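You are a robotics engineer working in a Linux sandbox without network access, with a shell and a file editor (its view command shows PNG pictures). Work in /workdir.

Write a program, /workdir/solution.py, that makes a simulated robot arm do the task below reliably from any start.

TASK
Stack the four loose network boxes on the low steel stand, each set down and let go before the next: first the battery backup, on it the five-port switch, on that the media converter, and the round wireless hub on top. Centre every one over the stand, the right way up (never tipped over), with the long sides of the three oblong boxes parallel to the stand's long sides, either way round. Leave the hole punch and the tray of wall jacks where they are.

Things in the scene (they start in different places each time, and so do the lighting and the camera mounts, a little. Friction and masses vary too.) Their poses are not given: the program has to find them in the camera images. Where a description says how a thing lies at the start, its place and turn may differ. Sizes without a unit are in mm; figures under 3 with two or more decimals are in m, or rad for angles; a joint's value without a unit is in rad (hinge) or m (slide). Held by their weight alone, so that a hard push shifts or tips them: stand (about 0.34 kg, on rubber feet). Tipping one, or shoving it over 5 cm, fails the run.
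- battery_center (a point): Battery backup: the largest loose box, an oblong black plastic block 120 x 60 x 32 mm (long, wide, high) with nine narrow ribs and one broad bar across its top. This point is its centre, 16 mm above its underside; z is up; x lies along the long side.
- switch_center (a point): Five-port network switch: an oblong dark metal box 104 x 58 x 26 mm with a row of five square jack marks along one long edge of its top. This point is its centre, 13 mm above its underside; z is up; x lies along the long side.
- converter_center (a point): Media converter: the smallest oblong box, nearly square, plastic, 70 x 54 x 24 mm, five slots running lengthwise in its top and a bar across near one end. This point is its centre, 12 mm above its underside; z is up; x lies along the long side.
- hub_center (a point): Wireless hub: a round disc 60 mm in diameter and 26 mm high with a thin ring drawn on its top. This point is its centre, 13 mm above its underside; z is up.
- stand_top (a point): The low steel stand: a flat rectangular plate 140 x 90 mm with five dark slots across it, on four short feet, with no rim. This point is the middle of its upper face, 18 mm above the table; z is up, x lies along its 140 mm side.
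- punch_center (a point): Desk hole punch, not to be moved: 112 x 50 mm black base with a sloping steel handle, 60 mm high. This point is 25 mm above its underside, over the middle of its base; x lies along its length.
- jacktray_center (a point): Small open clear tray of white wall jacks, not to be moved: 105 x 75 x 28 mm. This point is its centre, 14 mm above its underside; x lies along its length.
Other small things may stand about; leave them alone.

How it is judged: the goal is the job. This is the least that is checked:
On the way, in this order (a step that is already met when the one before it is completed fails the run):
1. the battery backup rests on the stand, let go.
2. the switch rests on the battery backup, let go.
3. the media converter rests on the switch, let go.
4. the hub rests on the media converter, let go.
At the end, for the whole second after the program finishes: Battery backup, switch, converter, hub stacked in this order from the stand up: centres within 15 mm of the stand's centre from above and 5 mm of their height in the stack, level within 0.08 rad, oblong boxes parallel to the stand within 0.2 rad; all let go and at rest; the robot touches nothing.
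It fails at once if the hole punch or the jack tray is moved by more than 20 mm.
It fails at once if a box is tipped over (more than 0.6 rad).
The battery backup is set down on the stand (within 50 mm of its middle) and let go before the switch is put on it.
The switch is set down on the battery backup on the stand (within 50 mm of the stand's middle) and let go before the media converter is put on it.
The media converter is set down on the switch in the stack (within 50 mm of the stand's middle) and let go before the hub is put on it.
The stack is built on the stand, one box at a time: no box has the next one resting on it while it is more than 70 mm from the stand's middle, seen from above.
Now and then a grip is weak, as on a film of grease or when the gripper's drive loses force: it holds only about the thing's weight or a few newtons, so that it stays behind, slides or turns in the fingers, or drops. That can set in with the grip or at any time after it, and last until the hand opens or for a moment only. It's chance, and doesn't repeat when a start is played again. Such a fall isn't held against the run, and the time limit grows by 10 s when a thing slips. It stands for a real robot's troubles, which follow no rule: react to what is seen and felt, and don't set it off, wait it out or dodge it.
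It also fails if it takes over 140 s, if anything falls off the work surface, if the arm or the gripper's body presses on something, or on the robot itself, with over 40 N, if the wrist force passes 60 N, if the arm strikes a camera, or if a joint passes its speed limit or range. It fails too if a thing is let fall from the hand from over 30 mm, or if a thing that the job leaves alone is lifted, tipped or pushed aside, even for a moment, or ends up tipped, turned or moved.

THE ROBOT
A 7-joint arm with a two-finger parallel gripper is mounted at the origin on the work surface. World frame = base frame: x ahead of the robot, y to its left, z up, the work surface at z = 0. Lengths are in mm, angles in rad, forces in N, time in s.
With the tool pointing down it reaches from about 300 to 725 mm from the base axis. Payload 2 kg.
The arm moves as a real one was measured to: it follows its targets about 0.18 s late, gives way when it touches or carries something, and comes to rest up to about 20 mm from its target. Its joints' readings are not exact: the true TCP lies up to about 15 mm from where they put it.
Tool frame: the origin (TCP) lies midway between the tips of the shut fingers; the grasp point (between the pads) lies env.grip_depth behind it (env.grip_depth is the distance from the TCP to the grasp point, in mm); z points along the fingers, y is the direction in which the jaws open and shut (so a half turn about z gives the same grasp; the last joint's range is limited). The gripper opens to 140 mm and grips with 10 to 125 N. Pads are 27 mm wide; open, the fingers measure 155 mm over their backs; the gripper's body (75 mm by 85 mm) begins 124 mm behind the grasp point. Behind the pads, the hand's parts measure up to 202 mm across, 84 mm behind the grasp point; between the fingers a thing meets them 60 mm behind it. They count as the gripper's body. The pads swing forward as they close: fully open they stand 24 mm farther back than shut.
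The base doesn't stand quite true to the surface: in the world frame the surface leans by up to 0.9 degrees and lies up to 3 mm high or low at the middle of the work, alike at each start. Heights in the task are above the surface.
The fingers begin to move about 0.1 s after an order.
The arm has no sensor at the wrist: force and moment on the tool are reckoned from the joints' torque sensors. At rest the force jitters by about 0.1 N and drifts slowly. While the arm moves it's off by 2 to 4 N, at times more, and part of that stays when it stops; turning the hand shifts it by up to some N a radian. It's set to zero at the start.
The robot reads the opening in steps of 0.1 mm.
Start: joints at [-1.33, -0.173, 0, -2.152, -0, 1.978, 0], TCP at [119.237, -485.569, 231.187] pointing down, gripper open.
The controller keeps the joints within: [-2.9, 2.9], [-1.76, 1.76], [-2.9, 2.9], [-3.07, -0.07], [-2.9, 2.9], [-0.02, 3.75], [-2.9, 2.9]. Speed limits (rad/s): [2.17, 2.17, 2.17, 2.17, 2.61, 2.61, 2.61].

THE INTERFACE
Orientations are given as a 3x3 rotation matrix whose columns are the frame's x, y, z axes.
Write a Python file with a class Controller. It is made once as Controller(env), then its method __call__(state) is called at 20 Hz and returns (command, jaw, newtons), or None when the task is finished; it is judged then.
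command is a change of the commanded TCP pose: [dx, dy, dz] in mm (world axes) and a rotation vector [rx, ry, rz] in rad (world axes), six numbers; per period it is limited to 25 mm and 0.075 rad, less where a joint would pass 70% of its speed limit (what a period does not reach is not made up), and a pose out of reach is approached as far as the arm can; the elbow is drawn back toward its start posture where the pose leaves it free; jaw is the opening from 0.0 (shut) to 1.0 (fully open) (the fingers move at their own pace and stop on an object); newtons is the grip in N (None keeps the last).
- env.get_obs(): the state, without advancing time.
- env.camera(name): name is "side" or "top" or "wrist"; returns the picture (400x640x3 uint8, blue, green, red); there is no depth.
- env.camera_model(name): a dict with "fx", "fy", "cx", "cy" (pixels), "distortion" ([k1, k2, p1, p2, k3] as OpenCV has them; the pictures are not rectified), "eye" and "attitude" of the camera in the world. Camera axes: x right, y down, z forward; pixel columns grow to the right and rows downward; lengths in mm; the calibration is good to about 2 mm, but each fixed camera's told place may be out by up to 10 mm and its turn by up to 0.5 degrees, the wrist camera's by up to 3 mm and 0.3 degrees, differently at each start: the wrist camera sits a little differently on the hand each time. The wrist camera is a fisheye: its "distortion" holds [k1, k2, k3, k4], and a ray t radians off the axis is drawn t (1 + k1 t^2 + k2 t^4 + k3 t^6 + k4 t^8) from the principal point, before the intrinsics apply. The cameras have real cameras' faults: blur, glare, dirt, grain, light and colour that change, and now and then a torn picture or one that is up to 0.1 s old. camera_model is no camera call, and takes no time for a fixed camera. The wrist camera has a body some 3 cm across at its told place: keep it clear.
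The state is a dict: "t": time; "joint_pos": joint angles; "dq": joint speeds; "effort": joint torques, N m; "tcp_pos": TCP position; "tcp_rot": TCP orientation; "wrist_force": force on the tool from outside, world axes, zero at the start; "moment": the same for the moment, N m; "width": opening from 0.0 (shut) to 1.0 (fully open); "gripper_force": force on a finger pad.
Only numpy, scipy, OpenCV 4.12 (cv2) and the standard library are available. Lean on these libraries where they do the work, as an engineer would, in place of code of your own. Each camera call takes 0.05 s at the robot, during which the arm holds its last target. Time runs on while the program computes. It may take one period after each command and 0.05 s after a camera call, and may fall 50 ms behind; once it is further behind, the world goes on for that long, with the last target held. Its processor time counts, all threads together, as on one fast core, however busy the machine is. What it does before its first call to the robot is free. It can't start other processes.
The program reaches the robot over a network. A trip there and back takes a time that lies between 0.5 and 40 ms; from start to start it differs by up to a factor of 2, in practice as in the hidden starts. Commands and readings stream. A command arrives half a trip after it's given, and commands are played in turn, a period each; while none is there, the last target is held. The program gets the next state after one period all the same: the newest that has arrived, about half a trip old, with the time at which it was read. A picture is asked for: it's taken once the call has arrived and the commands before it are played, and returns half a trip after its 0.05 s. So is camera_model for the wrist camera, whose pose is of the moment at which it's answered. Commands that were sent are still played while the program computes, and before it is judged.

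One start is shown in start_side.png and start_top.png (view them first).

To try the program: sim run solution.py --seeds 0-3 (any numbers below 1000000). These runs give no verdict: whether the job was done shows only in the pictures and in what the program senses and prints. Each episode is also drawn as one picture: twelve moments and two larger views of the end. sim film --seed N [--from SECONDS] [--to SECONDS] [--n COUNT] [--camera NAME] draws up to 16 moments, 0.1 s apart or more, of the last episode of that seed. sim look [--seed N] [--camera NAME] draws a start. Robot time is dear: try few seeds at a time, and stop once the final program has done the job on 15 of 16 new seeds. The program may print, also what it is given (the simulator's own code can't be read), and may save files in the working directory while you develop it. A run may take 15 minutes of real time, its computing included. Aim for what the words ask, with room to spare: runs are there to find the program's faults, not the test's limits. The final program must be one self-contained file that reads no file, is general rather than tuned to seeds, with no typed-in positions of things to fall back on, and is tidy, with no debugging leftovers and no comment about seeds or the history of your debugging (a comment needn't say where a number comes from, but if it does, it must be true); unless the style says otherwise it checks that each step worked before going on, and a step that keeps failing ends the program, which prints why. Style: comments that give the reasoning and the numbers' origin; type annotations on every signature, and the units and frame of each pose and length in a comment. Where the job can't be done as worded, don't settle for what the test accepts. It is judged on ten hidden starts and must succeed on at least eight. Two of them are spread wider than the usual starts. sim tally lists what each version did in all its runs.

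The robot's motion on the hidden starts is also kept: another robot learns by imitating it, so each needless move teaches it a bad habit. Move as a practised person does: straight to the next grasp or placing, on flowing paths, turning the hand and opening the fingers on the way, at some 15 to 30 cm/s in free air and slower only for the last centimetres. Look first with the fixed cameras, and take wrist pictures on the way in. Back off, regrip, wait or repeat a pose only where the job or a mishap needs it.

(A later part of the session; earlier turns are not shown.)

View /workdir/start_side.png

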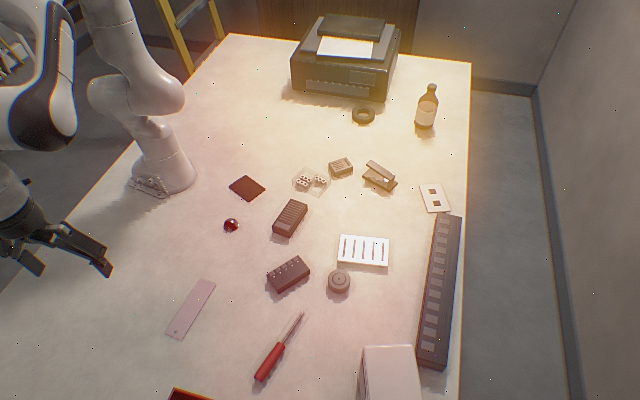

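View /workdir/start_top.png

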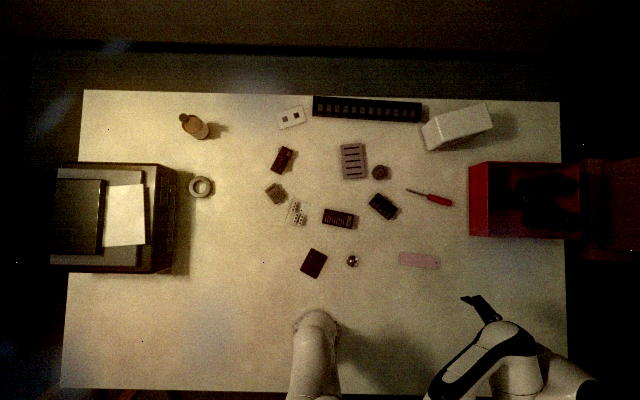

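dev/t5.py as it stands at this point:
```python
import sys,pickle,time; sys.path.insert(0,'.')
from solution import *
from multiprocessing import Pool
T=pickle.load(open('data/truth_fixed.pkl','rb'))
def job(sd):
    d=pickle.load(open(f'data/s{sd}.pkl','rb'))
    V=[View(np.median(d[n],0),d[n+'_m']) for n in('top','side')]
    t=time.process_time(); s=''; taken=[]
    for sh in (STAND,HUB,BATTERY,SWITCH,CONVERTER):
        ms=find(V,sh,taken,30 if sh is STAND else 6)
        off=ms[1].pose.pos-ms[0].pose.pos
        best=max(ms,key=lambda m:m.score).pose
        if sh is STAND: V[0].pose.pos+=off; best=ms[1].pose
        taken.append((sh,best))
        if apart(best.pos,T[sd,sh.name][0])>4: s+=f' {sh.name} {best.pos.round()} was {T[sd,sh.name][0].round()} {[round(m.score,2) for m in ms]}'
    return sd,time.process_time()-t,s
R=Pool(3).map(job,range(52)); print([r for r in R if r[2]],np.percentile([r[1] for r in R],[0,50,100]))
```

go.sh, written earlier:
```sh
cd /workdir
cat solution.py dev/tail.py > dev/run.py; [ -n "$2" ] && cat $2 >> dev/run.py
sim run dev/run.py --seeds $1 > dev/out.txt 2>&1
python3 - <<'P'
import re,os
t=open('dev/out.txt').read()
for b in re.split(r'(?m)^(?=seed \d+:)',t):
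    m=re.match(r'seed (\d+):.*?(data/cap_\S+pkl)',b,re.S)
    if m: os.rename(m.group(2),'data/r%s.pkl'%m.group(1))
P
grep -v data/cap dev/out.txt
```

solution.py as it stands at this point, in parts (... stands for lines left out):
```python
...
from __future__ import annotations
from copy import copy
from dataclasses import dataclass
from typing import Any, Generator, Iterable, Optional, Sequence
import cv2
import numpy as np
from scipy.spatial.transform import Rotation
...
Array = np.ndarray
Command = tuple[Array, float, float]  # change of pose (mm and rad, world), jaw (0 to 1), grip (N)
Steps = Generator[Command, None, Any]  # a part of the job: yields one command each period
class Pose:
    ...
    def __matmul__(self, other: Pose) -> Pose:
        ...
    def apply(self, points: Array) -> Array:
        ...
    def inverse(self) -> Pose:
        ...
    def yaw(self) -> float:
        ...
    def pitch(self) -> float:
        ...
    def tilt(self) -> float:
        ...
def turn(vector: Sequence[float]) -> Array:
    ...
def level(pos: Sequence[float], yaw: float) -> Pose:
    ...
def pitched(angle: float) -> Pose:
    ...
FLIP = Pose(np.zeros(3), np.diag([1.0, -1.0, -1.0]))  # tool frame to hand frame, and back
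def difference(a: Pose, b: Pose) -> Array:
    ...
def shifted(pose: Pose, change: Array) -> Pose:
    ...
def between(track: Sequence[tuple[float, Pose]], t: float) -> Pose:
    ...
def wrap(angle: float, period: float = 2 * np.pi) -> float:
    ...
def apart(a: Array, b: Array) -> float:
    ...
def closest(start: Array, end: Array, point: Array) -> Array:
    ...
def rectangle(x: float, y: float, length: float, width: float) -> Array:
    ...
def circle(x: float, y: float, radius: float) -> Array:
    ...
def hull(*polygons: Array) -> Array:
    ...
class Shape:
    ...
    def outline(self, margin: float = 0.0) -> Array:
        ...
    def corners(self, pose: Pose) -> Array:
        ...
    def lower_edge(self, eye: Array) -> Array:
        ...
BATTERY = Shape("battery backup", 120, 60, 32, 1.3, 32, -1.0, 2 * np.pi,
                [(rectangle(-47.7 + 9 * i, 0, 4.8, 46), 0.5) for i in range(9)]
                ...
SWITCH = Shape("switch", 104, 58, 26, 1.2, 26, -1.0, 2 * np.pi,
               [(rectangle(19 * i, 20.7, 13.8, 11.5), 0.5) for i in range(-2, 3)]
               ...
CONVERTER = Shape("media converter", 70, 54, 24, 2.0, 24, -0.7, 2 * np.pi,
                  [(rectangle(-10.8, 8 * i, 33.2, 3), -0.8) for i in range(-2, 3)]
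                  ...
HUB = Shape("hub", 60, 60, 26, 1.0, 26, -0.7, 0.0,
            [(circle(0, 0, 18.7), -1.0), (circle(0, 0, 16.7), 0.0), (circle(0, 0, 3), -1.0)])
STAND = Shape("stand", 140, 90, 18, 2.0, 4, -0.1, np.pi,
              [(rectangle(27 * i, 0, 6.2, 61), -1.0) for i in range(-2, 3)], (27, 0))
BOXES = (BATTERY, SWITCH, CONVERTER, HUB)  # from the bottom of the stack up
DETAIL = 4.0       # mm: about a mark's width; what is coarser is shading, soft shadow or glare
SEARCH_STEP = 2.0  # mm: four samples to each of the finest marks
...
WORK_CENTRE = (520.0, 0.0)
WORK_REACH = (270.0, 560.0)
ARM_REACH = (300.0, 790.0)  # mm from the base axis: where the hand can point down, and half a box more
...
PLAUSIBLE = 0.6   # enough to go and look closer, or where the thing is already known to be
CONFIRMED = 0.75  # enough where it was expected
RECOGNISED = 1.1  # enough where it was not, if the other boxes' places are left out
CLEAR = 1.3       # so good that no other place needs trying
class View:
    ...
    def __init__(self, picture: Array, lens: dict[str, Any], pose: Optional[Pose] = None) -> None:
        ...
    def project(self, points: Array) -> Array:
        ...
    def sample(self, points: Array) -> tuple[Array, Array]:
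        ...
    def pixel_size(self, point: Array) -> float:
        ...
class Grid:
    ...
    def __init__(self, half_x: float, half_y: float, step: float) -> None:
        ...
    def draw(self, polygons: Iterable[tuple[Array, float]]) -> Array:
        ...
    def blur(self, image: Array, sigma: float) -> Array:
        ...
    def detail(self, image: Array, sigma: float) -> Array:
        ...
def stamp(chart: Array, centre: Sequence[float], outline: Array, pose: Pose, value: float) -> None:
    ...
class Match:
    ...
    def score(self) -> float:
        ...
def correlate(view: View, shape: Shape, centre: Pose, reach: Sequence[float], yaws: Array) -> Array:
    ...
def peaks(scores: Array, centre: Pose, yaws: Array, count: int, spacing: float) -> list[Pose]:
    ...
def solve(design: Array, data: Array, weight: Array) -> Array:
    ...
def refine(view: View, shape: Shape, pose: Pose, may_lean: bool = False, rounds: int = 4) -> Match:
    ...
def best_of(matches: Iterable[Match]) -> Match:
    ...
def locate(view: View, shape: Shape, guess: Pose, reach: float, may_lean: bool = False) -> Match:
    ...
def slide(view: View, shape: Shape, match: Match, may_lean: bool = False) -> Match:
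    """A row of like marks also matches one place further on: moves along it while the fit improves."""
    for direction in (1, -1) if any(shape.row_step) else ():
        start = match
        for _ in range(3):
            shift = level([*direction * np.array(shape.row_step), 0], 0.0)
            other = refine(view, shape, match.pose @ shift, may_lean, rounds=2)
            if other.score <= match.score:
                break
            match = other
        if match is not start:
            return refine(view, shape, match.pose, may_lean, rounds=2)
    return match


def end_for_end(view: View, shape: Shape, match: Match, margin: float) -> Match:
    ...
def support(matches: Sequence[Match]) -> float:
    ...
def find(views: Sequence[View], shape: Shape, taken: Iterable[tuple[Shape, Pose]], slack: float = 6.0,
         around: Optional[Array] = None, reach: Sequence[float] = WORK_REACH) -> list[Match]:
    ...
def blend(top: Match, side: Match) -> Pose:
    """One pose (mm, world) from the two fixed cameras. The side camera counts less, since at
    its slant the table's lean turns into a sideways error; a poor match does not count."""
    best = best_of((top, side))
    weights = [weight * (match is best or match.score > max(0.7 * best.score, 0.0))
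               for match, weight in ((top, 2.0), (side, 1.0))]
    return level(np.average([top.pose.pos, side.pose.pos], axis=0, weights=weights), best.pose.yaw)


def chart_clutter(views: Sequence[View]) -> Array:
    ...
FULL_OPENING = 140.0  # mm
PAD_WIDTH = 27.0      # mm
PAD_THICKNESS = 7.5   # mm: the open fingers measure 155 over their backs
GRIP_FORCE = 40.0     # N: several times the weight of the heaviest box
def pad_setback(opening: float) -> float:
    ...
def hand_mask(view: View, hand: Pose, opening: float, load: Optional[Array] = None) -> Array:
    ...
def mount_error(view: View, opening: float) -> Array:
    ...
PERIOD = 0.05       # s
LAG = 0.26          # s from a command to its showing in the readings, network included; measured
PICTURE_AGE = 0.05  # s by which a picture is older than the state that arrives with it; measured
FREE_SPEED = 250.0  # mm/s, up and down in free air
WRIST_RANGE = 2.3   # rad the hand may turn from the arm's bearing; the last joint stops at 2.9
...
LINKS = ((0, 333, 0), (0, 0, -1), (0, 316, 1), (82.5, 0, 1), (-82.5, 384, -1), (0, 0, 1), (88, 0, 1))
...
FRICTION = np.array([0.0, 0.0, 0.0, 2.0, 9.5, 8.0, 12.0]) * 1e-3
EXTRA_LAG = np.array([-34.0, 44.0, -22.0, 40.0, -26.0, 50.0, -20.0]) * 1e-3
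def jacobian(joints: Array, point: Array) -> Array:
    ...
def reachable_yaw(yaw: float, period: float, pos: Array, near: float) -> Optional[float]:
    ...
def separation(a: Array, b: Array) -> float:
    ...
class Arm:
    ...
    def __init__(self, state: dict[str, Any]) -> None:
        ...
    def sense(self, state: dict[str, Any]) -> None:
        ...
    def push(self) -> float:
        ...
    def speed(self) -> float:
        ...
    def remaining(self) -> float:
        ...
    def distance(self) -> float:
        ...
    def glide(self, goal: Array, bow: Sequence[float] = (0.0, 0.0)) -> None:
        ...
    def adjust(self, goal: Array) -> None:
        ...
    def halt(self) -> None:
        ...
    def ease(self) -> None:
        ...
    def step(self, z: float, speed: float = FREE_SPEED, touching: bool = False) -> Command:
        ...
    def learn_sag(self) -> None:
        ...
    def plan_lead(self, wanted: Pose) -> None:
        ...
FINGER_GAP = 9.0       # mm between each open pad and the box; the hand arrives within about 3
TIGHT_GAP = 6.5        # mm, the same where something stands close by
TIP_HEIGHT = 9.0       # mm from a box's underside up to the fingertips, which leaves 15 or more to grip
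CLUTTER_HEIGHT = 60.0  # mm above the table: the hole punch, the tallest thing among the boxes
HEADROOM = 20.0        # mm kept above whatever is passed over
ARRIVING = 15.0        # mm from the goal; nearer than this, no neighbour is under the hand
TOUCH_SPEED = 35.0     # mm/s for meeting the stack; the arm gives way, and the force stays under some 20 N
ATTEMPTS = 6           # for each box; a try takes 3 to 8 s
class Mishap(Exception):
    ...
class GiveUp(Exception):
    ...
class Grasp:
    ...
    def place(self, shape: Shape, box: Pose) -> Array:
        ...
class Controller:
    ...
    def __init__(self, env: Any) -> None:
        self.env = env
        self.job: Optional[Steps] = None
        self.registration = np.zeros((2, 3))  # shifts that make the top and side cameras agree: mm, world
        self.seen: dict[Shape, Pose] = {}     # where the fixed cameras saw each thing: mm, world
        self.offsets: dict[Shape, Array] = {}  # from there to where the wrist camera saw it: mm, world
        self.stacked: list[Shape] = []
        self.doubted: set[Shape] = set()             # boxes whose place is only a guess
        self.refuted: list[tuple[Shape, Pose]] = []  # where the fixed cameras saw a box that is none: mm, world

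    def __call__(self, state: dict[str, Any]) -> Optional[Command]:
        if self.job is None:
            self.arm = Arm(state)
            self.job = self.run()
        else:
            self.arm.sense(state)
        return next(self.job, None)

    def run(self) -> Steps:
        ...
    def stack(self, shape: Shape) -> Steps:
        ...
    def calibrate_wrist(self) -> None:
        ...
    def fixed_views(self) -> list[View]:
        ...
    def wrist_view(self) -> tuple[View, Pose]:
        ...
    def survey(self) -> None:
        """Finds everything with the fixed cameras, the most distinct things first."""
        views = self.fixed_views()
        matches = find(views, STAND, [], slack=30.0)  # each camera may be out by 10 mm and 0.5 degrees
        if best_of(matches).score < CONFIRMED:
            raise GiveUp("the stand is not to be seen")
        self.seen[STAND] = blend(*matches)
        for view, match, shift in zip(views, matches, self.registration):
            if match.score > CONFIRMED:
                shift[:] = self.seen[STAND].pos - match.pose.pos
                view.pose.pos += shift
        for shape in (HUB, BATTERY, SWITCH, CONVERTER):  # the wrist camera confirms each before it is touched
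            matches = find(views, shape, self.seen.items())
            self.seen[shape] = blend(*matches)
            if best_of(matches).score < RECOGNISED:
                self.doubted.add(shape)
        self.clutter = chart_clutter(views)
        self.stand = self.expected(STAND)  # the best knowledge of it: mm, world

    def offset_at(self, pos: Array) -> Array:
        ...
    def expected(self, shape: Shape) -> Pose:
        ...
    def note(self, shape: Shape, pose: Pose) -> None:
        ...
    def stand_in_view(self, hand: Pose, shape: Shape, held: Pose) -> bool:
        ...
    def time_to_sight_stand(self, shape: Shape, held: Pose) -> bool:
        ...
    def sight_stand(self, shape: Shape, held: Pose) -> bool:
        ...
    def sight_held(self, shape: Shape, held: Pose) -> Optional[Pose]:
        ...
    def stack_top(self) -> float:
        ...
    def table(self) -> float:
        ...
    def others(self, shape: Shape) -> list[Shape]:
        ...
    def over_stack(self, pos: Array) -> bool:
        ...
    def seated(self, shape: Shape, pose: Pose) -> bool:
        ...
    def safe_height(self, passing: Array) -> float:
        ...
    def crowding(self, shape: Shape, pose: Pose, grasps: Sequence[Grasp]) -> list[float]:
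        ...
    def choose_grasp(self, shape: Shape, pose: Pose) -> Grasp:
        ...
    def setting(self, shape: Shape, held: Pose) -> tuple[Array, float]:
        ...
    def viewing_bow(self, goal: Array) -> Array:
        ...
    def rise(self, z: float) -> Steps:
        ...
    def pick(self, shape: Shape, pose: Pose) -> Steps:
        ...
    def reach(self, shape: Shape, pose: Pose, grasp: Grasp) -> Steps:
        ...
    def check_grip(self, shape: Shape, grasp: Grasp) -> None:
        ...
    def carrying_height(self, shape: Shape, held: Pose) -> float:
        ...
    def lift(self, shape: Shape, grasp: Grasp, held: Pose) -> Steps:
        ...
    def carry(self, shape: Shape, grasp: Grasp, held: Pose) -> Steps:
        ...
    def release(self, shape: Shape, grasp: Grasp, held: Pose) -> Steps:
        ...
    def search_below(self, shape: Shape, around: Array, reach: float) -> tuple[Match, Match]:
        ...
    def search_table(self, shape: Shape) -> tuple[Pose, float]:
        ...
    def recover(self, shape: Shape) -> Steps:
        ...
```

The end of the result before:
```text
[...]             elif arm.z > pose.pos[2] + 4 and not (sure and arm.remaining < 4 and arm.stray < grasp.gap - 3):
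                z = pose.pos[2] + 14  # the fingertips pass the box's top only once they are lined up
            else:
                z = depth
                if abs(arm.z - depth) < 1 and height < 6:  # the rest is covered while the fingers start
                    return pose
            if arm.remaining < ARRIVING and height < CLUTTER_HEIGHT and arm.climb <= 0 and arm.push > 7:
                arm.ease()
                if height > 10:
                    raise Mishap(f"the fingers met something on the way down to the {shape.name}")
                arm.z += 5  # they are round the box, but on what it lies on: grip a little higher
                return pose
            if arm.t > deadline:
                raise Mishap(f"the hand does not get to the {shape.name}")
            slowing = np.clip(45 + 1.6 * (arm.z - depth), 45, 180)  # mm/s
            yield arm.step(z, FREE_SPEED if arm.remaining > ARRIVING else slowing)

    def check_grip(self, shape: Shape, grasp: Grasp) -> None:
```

```bash
cd /workdir && python3 - <<'E'
s=open('solution.py').read()
i=s.index("        self.registration = np.zeros"); j=s.index("\n    def __call__")
s=s[:i]+'''        self.registration = np.zeros((2, 3))   # shifts that make the top and side cameras agree: mm, world
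        self.seen: dict[Shape, Pose] = {}      # where the fixed cameras saw each thing: mm, world
        self.offsets: dict[Shape, Array] = {}  # from there to where the wrist camera saw it: mm, world
        self.stacked: list[Shape] = []         # the boxes in their places, from the bottom up
        self.doubted: set[Shape] = set()       # the boxes whose place is only a guess
        self.refuted: list[tuple[Shape, Pose]] = []  # wrong guesses, as the fixed cameras see them: mm, world
'''+s[j:]
open('solution.py','w').write(s)
E
sim run solution.py --seeds 200-203
```

```text
seed 200: ran (32.11 s, 1.33 s of it while the program computed)
  peaks (forces smoothed over 0.04 s; joint_speed as a share of its limit): {'wrist_N': 9.67, 'joint_speed': 0.59}
  printed:
    10.6 s: the battery backup is on the stack, 2 mm from its middle as measured.
    17.5 s: the switch is on the stack, 0 mm from its middle as measured.
    23.1 s: the media converter is on the stack, 4 mm from its middle as measured.
    30.2 s: the hub is on the stack, 1 mm from its middle as measured.
    All four boxes are stacked.
seed 201: ran (30.87 s, 1.89 s of it while the program computed)
  peaks (forces smoothed over 0.04 s; joint_speed as a share of its limit): {'wrist_N': 10.28, 'joint_speed': 0.57}
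  printed:
    10.1 s: the battery backup is on the stack, 2 mm from its middle as measured.
    16.5 s: the switch is on the stack, 0 mm from its middle as measured.
    23.8 s: the media converter is on the stack, 1 mm from its middle as measured.
    28.9 s: the hub is on the stack, 3 mm from its middle as measured.
    All four boxes are stacked.
seed 202: ran (30.99 s, 2.76 s of it while the program computed)
  peaks (forces smoothed over 0.04 s; joint_speed as a share of its limit): {'wrist_N': 9.47, 'joint_speed': 0.4}
  printed:
    12.4 s: the battery backup is on the stack, 1 mm from its middle as measured.
    17.8 s: the switch is on the stack, 1 mm from its middle as measured.
    23.6 s: the media converter is on the stack, 1 mm from its middle as measured.
    29.1 s: the hub is on the stack, 1 mm from its middle as measured.
    All four boxes are stacked.
seed 203: ran (35.11 s, 2.13 s of it while the program computed)
  peaks (forces smoothed over 0.04 s; joint_speed as a share of its limit): {'wrist_N': 9.33, 'joint_speed': 0.55}
  printed:
    10.9 s: the battery backup is on the stack, 3 mm from its middle as measured.
    17.3 s: the switch is on the stack, 3 mm from its middle as measured.
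    23.9 s: the media converter is on the stack, 2 mm from its middle as measured.
    33.2 s: the hub is on the stack, 3 mm from its middle as measured.
    All four boxes are stacked.
seed 200 drawn, picture: /workdir/pics/film_86_200.png
seed 201 drawn, picture: /workdir/pics/film_86_201.png
seed 202 drawn, picture: /workdir/pics/film_86_202.png
seed 203 drawn, picture: /workdir/pics/film_86_203.png
4 run
```

```bash
cd /workdir && sim run solution.py --seeds 204-209 | grep -v "drawn"; cat > dev/ends.py <<'E'
import sys,glob,cv2,numpy as np,os
o=[]
for s in range(int(sys.argv[1]),int(sys.argv[2])+1):
    f=max(glob.glob(f'pics/film_*_{s}.png'),key=os.path.getmtime); im=cv2.imread(f)
    a=cv2.resize(im[790:1010,190:410],(400,400),interpolation=cv2.INTER_CUBIC); b=cv2.resize(im[450:675,900:1200],(533,400),interpolation=cv2.INTER_CUBIC)
    r=np.hstack([a,b]); cv2.putText(r,str(s),(5,30),0,1,(0,0,255),2); o.append(r)
if len(o)%2: o.append(o[0]*0)
cv2.imwrite('dev/m.png',np.vstack([np.hstack(o[i:i+2]) for i in range(0,len(o),2)]))
E
python3 dev/ends.py 200 209
```

View /workdir/dev/m.png

```text
seed 204: ran (32.49 s, 2.03 s of it while the program computed)
  peaks (forces smoothed over 0.04 s; joint_speed as a share of its limit): {'wrist_N': 9.01, 'joint_speed': 0.59}
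  printed:
    10.9 s: the battery backup is on the stack, 3 mm from its middle as measured.
    17.9 s: the switch is on the stack, 2 mm from its middle as measured.
    23.2 s: the media converter is on the stack, 1 mm from its middle as measured.
    30.6 s: the hub is on the stack, 0 mm from its middle as measured.
    All four boxes are stacked.
seed 205: ran (30.85 s, 1.84 s of it while the program computed)
  peaks (forces smoothed over 0.04 s; joint_speed as a share of its limit): {'wrist_N': 9.51, 'joint_speed': 0.53}
  printed:
    9.1 s: the battery backup is on the stack, 2 mm from its middle as measured.
    15.3 s: the switch is on the stack, 1 mm from its middle as measured.
    23.4 s: the media converter is on the stack, 4 mm from its middle as measured.
    28.9 s: the hub is on the stack, 5 mm from its middle as measured.
    All four boxes are stacked.
seed 206: ran (32.66 s, 1.76 s of it while the program computed)
  peaks (forces smoothed over 0.04 s; joint_speed as a share of its limit): {'wrist_N': 8.92, 'joint_speed': 0.57}
  printed:
    10.4 s: the battery backup is on the stack, 2 mm from its middle as measured.
    17.9 s: the switch is on the stack, 1 mm from its middle as measured.
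    22.8 s: the media converter is on the stack, 3 mm from its middle as measured.
    30.7 s: the hub is on the stack, 4 mm from its middle as measured.
    All four boxes are stacked.
seed 207: ran (30.35 s, 2.17 s of it while the program computed)
  peaks (forces smoothed over 0.04 s; joint_speed as a share of its limit): {'wrist_N': 9.94, 'joint_speed': 0.54}
  printed:
    9.9 s: the battery backup is on the stack, 1 mm from its middle as measured.
    16.3 s: the switch is on the stack, 1 mm from its middle as measured.
    23.1 s: the media converter is on the stack, 2 mm from its middle as measured.
    28.5 s: the hub is on the stack, 2 mm from its middle as measured.
    All four boxes are stacked.
seed 208: ran (28.12 s, 2.03 s of it while the program computed)
  peaks (forces smoothed over 0.04 s; joint_speed as a share of its limit): {'wrist_N': 9.86, 'joint_speed': 0.52}
  printed:
    9.2 s: the battery backup is on the stack, 1 mm from its middle as measured.
    15.0 s: the switch is on the stack, 1 mm from its middle as measured.
    20.6 s: the media converter is on the stack, 1 mm from its middle as measured.
    26.2 s: the hub is on the stack, 1 mm from its middle as measured.
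    All four boxes are stacked.
seed 209: ran (33.25 s, 2.28 s of it while the program computed)
  peaks (forces smoothed over 0.04 s; joint_speed as a share of its limit): {'wrist_N': 8.93, 'joint_speed': 0.33}
  printed:
    7.2 s: the battery backup slipped from the fingers.
    7.8 s: the battery backup is not in its place yet.
    12.9 s: the battery backup is on the stack, 3 mm from its middle as measured.
    20.1 s: the switch is on the stack, 2 mm from its middle as measured.
    24.9 s: the media converter is on the stack, 3 mm from its middle as measured.
    31.4 s: the hub is on the stack, 1 mm from its middle as measured.
    All four boxes are stacked.
6 run
```

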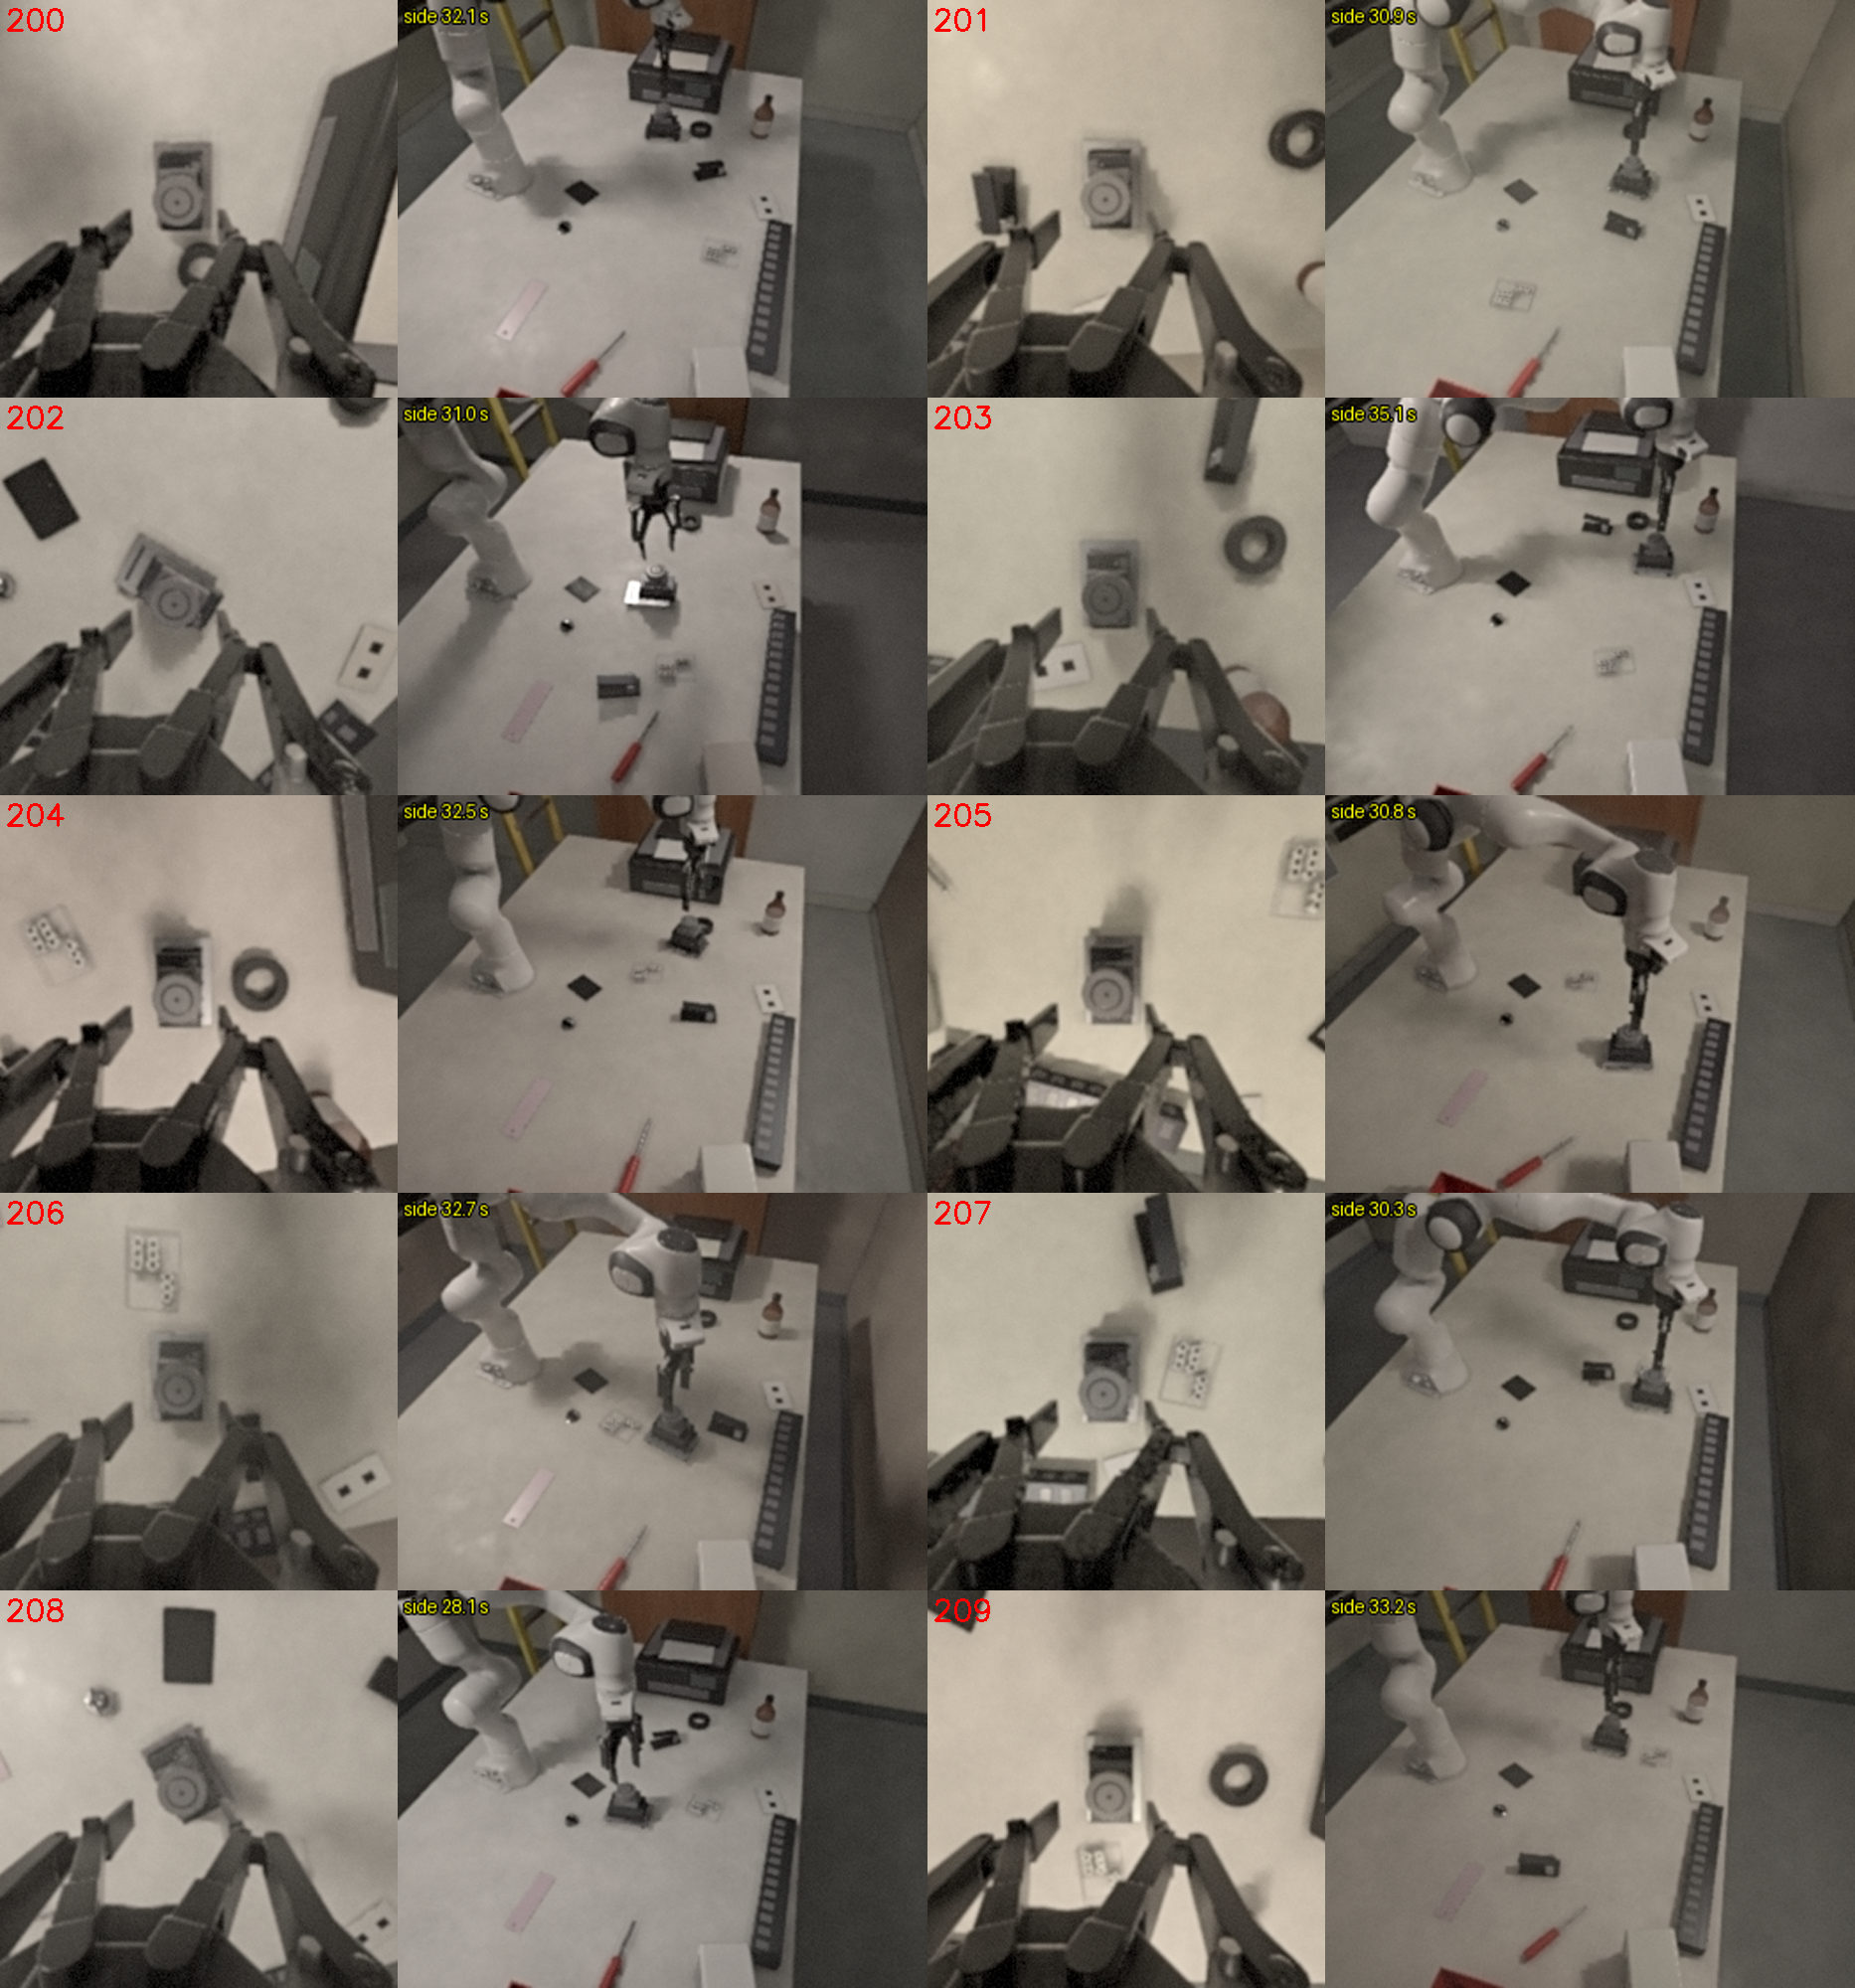

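```bash
cd /workdir && bash dev/go.sh 202 | head -14; python3 - <<'E'
import sys,pickle; sys.path.insert(0,'.'); sys.path.insert(0,'dev')
from solution import *
np.set_printoptions(precision=1,suppress=True)
L=pickle.load(open('data/r202.pkl','rb')); print(L['seen']['stand'][0],L['reg'])
d={}
for n in('top','side'):
    f=[x for x in L['fixed'] if x[0]==n][:3]; d[n]=[x[1] for x in f]; d[n+'_m']=f[0][2]
pickle.dump(d,open('data/s202.pkl','wb'))
V=[View(np.median(d[n],0),d[n+'_m']) for n in('top','side')]
ms=find(V,STAND,[],30); o=[]
def tile(v,P):
    g=Grid(130,90,.55); im=np.exp(v.sample(P.apply(g.points))[0])-12; im=cv2.cvtColor(np.uint8(np.clip(im,0,255)),cv2.COLOR_GRAY2BGR)
    cv2.polylines(im,[np.int32(STAND.outline()/.55+g.half)],True,(0,255,0)); o.append(im)
for v,m in zip(V,ms):
    tile(v,m.pose)
    for k in(-1,0,1):
        r=refine(v,STAND,m.pose@level([27*k,0,0],0)); print(k,r.pose.pos,'%.2f %.2f %.0f'%(r.fit,r.marks,r.gain))
for t,fn,n,pic,cam,g,p,sc,clear,v in L['fits']:
    if n=='stand' or (n[0]=='b' and fn=='release'): tile(View(pic,L['lens'],Pose(*cam)),Pose(*p))
cv2.imwrite('dev/m.png',np.hstack(o))
E
```

View /workdir/dev/m.png

```text
seed 202: ran (31.88 s, 2.34 s of it while the program computed)
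  peaks (forces smoothed over 0.04 s; joint_speed as a share of its limit): {'wrist_N': 10.91, 'joint_speed': 0.39}
  printed:
      6.4 reach bat d= [ 2.2 -1.1 -3.7] yaw 0.05 tilt [0. 0.] fit 0.46 0.92 seen 0.24 v [-47. 212. -79.] 75ms
      7.2 reach bat d= [2.2 0.3 2.8] yaw -0.03 tilt [0. 0.] fit 0.58 0.87 seen 0.92 v [ -39.   84. -117.] 35ms
      == gripped: track [-0.3  0.4] w 58.4 held [-0.3  0.  26.1] gap 6.5 shift 0.0
      10.0 sight_stand sta d= [ 2.6 -3.1  3.2] yaw 0.02 tilt [-0.  0.] fit 0.70 0.96 seen 0.81 v [ 136. -273.   -2.] 47ms
      10.5 held (array([0.6, 0.3, 2.6]), -0.01) 32ms
      12.0 release bat d= [ 0.6 -0.  -0.6] yaw 0.00 tilt [0. 0.] fit 0.56 0.89 seen 0.78 v [5. 2. 3.] 36ms
      == placed: push 5 track [ 0.1 -0.6] box-target [ 0.7 -0.5  1.5]
    12.0 s: the battery backup is on the stack, 1 mm from its middle as measured.
      13.3 reach swi d= [-3.  -2.4  1.5] yaw 0.02 tilt [0. 0.] fit 0.62 0.92 seen 0.99 v [ 18. -75. -51.] 35ms
      == gripped: track [1.7 0. ] w 55.9 held [-1.6  0.  16. ] gap 6.5 shift 0.0
      15.9 held (array([0.3, 0.2, 0.9]), -0.0) 31ms
[480.   36.6  18. ] [[-0.1  4.3  0. ]
 [ 0.3 -8.5 -0. ]]
-1 [453.3  29.   18. ] 0.35 0.73 329
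0 [480.2  32.3  18. ] 0.49 0.87 529
1 [507.   34.8  18. ] 0.36 0.73 336
-1 [452.8  40.9  18. ] 0.26 0.57 322
0 [479.6  47.3  18. ] 0.40 0.78 683
1 [506.7  46.2  18. ] 0.21 0.50 331
```

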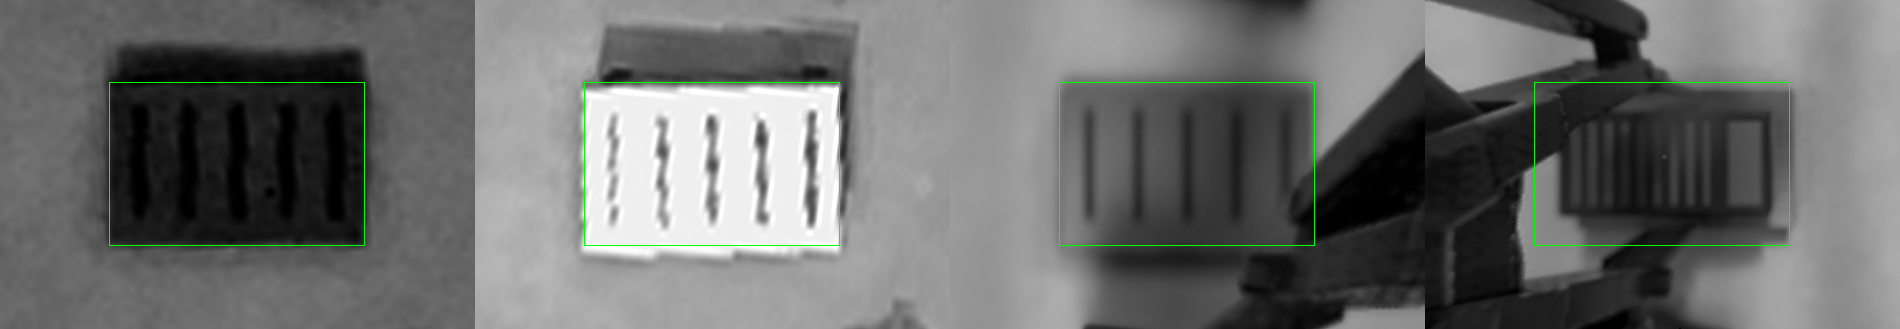

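```bash
cd /workdir && cat > dev/b6.py <<'E'
import sys,pickle,glob; sys.path.insert(0,'.')
from solution import *
np.set_printoptions(precision=2,suppress=True,linewidth=200)
for f in sorted(glob.glob('data/r*.pkl')):
    L=pickle.load(open(f,'rb'))
    for t,fn,n,pic,cam,g,p,sc,clear,v in L['fits']:
        if fn=='sight_stand' and clear.shape==(400,640):
            V=View(pic,L['lens'],Pose(*cam)); V.clear=clear.astype('f4'); P=Pose(*p)
            R=[refine(V,STAND,P@level([27*k,0,0],0)) for k in(-1,0,1)]
            print(f,'%.1f'%t,'d(stand frame)',Pose(*g).inverse().apply(P.pos).round(1),'score',np.array([r.score for r in R]),'seen',np.array([r.seen for r in R]),'gain',np.array([r.gain/R[1].gain for r in R]))
D=[];G=[]
for sd in [*range(52),202]:
    d=pickle.load(open(f'data/s{sd}.pkl','rb')); V=[View(np.median(d[n],0),d[n+'_m']) for n in('top','side')]
    ms=find(V,STAND,[],30); e=ms[1].pose.inverse().apply(ms[0].pose.pos)[:2]
    gap=[m.score-max(refine(v,STAND,m.pose@level([27*k,0,0],0)).score for k in(-1,1)) for v,m in zip(V,ms)]
    w=(ms[0].pose.pos-ms[1].pose.pos)[:2]
    D.append(w)
    if np.hypot(*e)>17 or min(gap)<.15: print(sd,'top-side',w,'stand frame',e,[round(m.score,2) for m in ms],np.array(gap))
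print(np.mean(D,0),np.std(D,0))
E
OMP_NUM_THREADS=1 python3 dev/b6.py
```

```text
data/r1.pkl 7.8 d(stand frame) [ 5.7 -2.1  6.7] score [1.11 1.59 1.3 ] seen [1. 1. 1.] gain [0.63 1.   0.6 ]
data/r1.pkl 8.3 d(stand frame) [-1.7 -3.9  2.4] score [1.33 1.62 1.35] seen [0.89 0.97 1.  ] gain [0.71 1.   0.63]
data/r102.pkl 8.1 d(stand frame) [ 0.3  7.4 -4.2] score [1.28 1.46 1.29] seen [1. 1. 1.] gain [0.69 1.   0.76]
data/r102.pkl 8.3 d(stand frame) [-3.1  0.2 -0.7] score [1.38 1.64 1.34] seen [1.   1.   0.99] gain [0.67 1.   0.63]
data/r103.pkl 8.8 d(stand frame) [ 7.   3.3 -5.1] score [1.38 1.66 1.56] seen [0.89 0.79 0.65] gain [0.73 1.   0.74]
data/r15.pkl 6.0 d(stand frame) [ 2.6 -2.7  4.7] score [0.88 1.58 1.57] seen [0.71 0.58 0.43] gain [0.59 1.   0.47]
data/r20.pkl 8.4 d(stand frame) [-0.6  2.   0.9] score [0.99 1.54 1.27] seen [0.98 1.   1.  ] gain [0.58 1.   0.55]
data/r202.pkl 10.0 d(stand frame) [ 2.3 -3.4  3.2] score [1.32 1.65 1.63] seen [0.95 0.81 0.63] gain [0.68 1.   0.67]
data/r21.pkl 8.2 d(stand frame) [3.5 5.9 1. ] score [1.16 1.42 1.18] seen [0.91 0.99 1.  ] gain [0.7  1.   0.66]
data/r23.pkl 6.5 d(stand frame) [-1.   3.8 -2.8] score [0.94 1.58 1.3 ] seen [1. 1. 1.] gain [0.59 1.   0.52]
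data/r24.pkl 14.7 d(stand frame) [1.1 2.3 3.4] score [1.14 1.58 1.25] seen [0.98 1.   1.  ] gain [0.53 1.   0.53]
data/r3.pkl 6.5 d(stand frame) [ 4.6 -4.3 -1.6] score [1.17 1.52 1.22] seen [1. 1. 1.] gain [0.55 1.   0.57]
data/r40.pkl 8.1 d(stand frame) [  3.9 -20.3  -0.3] score [1.41 1.62 1.17] seen [1. 1. 1.] gain [0.65 1.   0.58]
data/r40.pkl 8.2 d(stand frame) [ 7.9 -3.1  0.6] score [1.41 1.51 1.11] seen [0.94 1.   1.  ] gain [0.73 1.   0.56]
data/r6.pkl 11.9 d(stand frame) [ -2.  -10.9   6.8] score [1.34 1.61 1.63] seen [0.92 0.74 0.55] gain [0.82 1.   0.75]
data/r6.pkl 12.0 d(stand frame) [-2.1 -2.5  3.8] score [1.36 1.65 1.66] seen [0.89 0.7  0.51] gain [0.8  1.   0.74]
data/r8.pkl 7.6 d(stand frame) [ 3.3 -6.1  2.7] score [1.24 1.62 1.6 ] seen [0.79 0.63 0.45] gain [0.79 1.   0.7 ]
data/r9.pkl 11.3 d(stand frame) [-0.5 -7.5  3.9] score [1.31 1.7  1.68] seen [0.82 0.64 0.45] gain [0.68 1.   0.64]
data/r9.pkl 11.4 d(stand frame) [ 2.1 -1.4  1. ] score [1.35 1.71 1.67] seen [0.79 0.61 0.42] gain [0.73 1.   0.61]
1 top-side [-10.94  26.91] stand frame [ 15.4  -24.63] [1.25, 1.3] [0.2  0.23]
21 top-side [11.53 16.89] stand frame [ -9.4  -18.16] [1.46, 1.3] [0.24 0.26]
24 top-side [-8.94 24.86] stand frame [ 14.31 -22.21] [1.36, 1.47] [0.26 0.27]
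31 top-side [22.67 12.03] stand frame [24.93  6.09] [1.42, 1.36] [0.26 0.15]
40 top-side [-22.84 -28.51] stand frame [15.46 33.1 ] [0.95, 1.37] [0.26 0.2 ]
44 top-side [ 3.78 16.83] stand frame [ -0.15 -17.25] [1.47, 1.41] [0.34 0.28]
45 top-side [ 16.27 -10.05] stand frame [-18.58   4.51] [1.36, 1.33] [0.22 0.23]
46 top-side [-90.08   6.12] stand frame [90.14  5.13] [0.2, 1.33] [0.05 0.27]
50 top-side [35.75 18.07] stand frame [36.77 15.91] [0.29, 1.26] [0.01 0.17]
[-0.41  2.44] [15.78 10.7 ]
```

```bash
cd /workdir && cat > dev/b7.py <<'E'
import sys,pickle,glob; sys.path.insert(0,'.')
from solution import *
from collections import defaultdict
np.set_printoptions(precision=2,suppress=True,linewidth=200)
SH={s.name:s for s in BOXES+(STAND,)}; R=defaultdict(list)
def add(key,V,sh,P):
    m=refine(V,sh,P)
    if m.score<.75: return
    for k in(1,-1):
        o=refine(V,sh,m.pose@level([*k*np.array(sh.row_step),0],0),rounds=2)
        if apart(o.pose.pos,m.pose.pos)>4: R[key].append((m.score-o.score,(m.gain-o.gain)/max(m.gain,o.gain)))
for f in sorted(glob.glob('data/r*.pkl')):
    if f=='data/r1.pkl': continue
    L=pickle.load(open(f,'rb'))
    for t,fn,n,pic,cam,g,p,sc,clear,v in L['fits']:
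        if fn in('sight_stand','reach','release') and clear.shape==(400,640) and n!='hub':
            V=View(pic,L['lens'],Pose(*cam)); V.clear=clear.astype('f4'); add((n,fn),V,SH[n],Pose(*p))
T=pickle.load(open('data/truth_fixed.pkl','rb'))
for sd in range(52):
    d=pickle.load(open(f'data/s{sd}.pkl','rb')); V=[View(np.median(d[n],0),d[n+'_m']) for n in('top','side')]
    ms=find(V,STAND,[],30); V[0].pose.pos+=ms[1].pose.pos-ms[0].pose.pos
    for sh in (STAND,*BOXES[:3]):
        if (sd,sh.name)!=(24,'switch'):
            for v in V: add((sh.name,'fixed'),v,sh,locate(v,sh,level(*T[sd,sh.name][:2]),10).pose)
for k,v in sorted(R.items()):
    v=np.array(v); print(k,len(v),'score',np.sort(v[:,0])[:3],'gain',np.sort(v[:,1])[:3],'sum',np.sort(v.sum(1))[:3],'s+g/2',np.sort(v@[1,.5])[:3])
E
OMP_NUM_THREADS=1 python3 dev/b7.py
```

```text
('battery backup', 'fixed') 182 score [0.15 0.27 0.31] gain [0.07 0.09 0.16] sum [0.31 0.36 0.46] s+g/2 [0.23 0.32 0.42]
('battery backup', 'reach') 68 score [0.4  0.43 0.53] gain [0.25 0.31 0.39] sum [0.87 0.92 0.93] s+g/2 [0.63 0.68 0.76]
('battery backup', 'release') 38 score [0.35 0.39 0.42] gain [0.3  0.34 0.35] sum [0.65 0.75 0.76] s+g/2 [0.5  0.57 0.59]
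('media converter', 'fixed') 182 score [0.22 0.23 0.23] gain [-0.07  0.01  0.16] sum [0.37 0.38 0.41] s+g/2 [0.32 0.33 0.34]
('media converter', 'reach') 34 score [0.26 0.26 0.27] gain [0.25 0.26 0.27] sum [0.52 0.53 0.56] s+g/2 [0.39 0.41 0.43]
('media converter', 'release') 36 score [0.14 0.16 0.17] gain [0.13 0.14 0.21] sum [0.31 0.37 0.41] s+g/2 [0.24 0.27 0.29]
('stand', 'fixed') 204 score [0.16 0.17 0.17] gain [0.2  0.27 0.29] sum [0.37 0.48 0.49] s+g/2 [0.27 0.32 0.34]
('stand', 'sight_stand') 34 score [-0.02 -0.01  0.01] gain [0.18 0.19 0.21] sum [0.24 0.24 0.31] s+g/2 [0.11 0.12 0.16]
('switch', 'fixed') 180 score [0.12 0.2  0.23] gain [0.33 0.34 0.36] sum [0.46 0.57 0.65] s+g/2 [0.29 0.4  0.46]
('switch', 'reach') 38 score [0.2  0.26 0.26] gain [0.39 0.43 0.43] sum [0.65 0.69 0.76] s+g/2 [0.46 0.48 0.49]
('switch', 'release') 40 score [0.1  0.12 0.21] gain [0.31 0.31 0.33] sum [0.42 0.46 0.54] s+g/2 [0.26 0.29 0.39]
```

```bash
cd /workdir && python3 - <<'E'
s=open('solution.py').read()
def R(a,b):
    global s
    assert s.count(a)==1,(s.count(a),a); s=s.replace(a,b)
R('''            if other.score <= match.score:
                break
''','''            # With an end of the row hidden, both places score alike, but one explains more marks.
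            if other.score - match.score + (other.gain - match.gain) / max(other.gain, match.gain, 1.0) <= 0:
                break
''')
R("max(0.7 * best.score, 0.0)","max(0.75 * best.score, 0.0)")
R('''            if match.score > CONFIRMED:
                shift[:]''','''            if match.score > RECOGNISED:
                shift[:]''')
open('solution.py','w').write(s)
E
OMP_NUM_THREADS=1 python3 dev/t5.py
cat > dev/b8.py <<'E'
import sys,pickle,glob; sys.path.insert(0,'.')
from solution import *
SH={s.name:s for s in BOXES+(STAND,)}; n_=0; bad=[]
for f in sorted(glob.glob('data/r*.pkl')):
    if f=='data/r1.pkl': continue
    L=pickle.load(open(f,'rb'))
    for t,fn,n,pic,cam,g,p,sc,clear,v in L['fits']:
        if fn in('sight_stand','reach','release') and clear.shape==(400,640) and n!='hub' and sc>.8:
            V=View(pic,L['lens'],Pose(*cam)); V.clear=clear.astype('f4'); P=Pose(*p); sh=SH[n]
            for k in(-.6,0,.6):   # start from guesses that are more than half a row step out
                m=locate(V,sh,P@level([*k*np.array(sh.row_step),0],0),24); n_+=1
                if apart(m.pose.pos,P.pos)>4: bad.append((f,round(t,1),fn,n,k,round(apart(m.pose.pos,P.pos)),round(m.score,2),round(sc,2)))
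print(n_,*bad,sep='\n')
E
OMP_NUM_THREADS=1 python3 dev/b8.py
```

```text
[(24, 2.1760278410000016, ' switch [534. -99.  26.] was [263.  13.  26.] [0.71, 0.39]')] [1.54443069 1.69792545 2.42633032]
432
('data/r100.pkl', 23.8, 'release', 'media converter', -0.6, 11, 0.86, 1.53)
('data/r15.pkl', 26.7, 'release', 'media converter', 0.6, 6, 0.81, 1.29)
('data/r40.pkl', 8.1, 'sight_stand', 'stand', -0.6, 8, 1.35, 1.5)
('data/r40.pkl', 8.1, 'sight_stand', 'stand', 0, 8, 1.35, 1.5)
('data/r40.pkl', 8.1, 'sight_stand', 'stand', 0.6, 8, 1.35, 1.5)
('data/r8.pkl', 7.6, 'sight_stand', 'stand', -0.6, 5, 1.51, 1.64)
('data/r8.pkl', 7.6, 'sight_stand', 'stand', 0, 5, 1.51, 1.64)
('data/r8.pkl', 7.6, 'sight_stand', 'stand', 0.6, 5, 1.5, 1.64)
```

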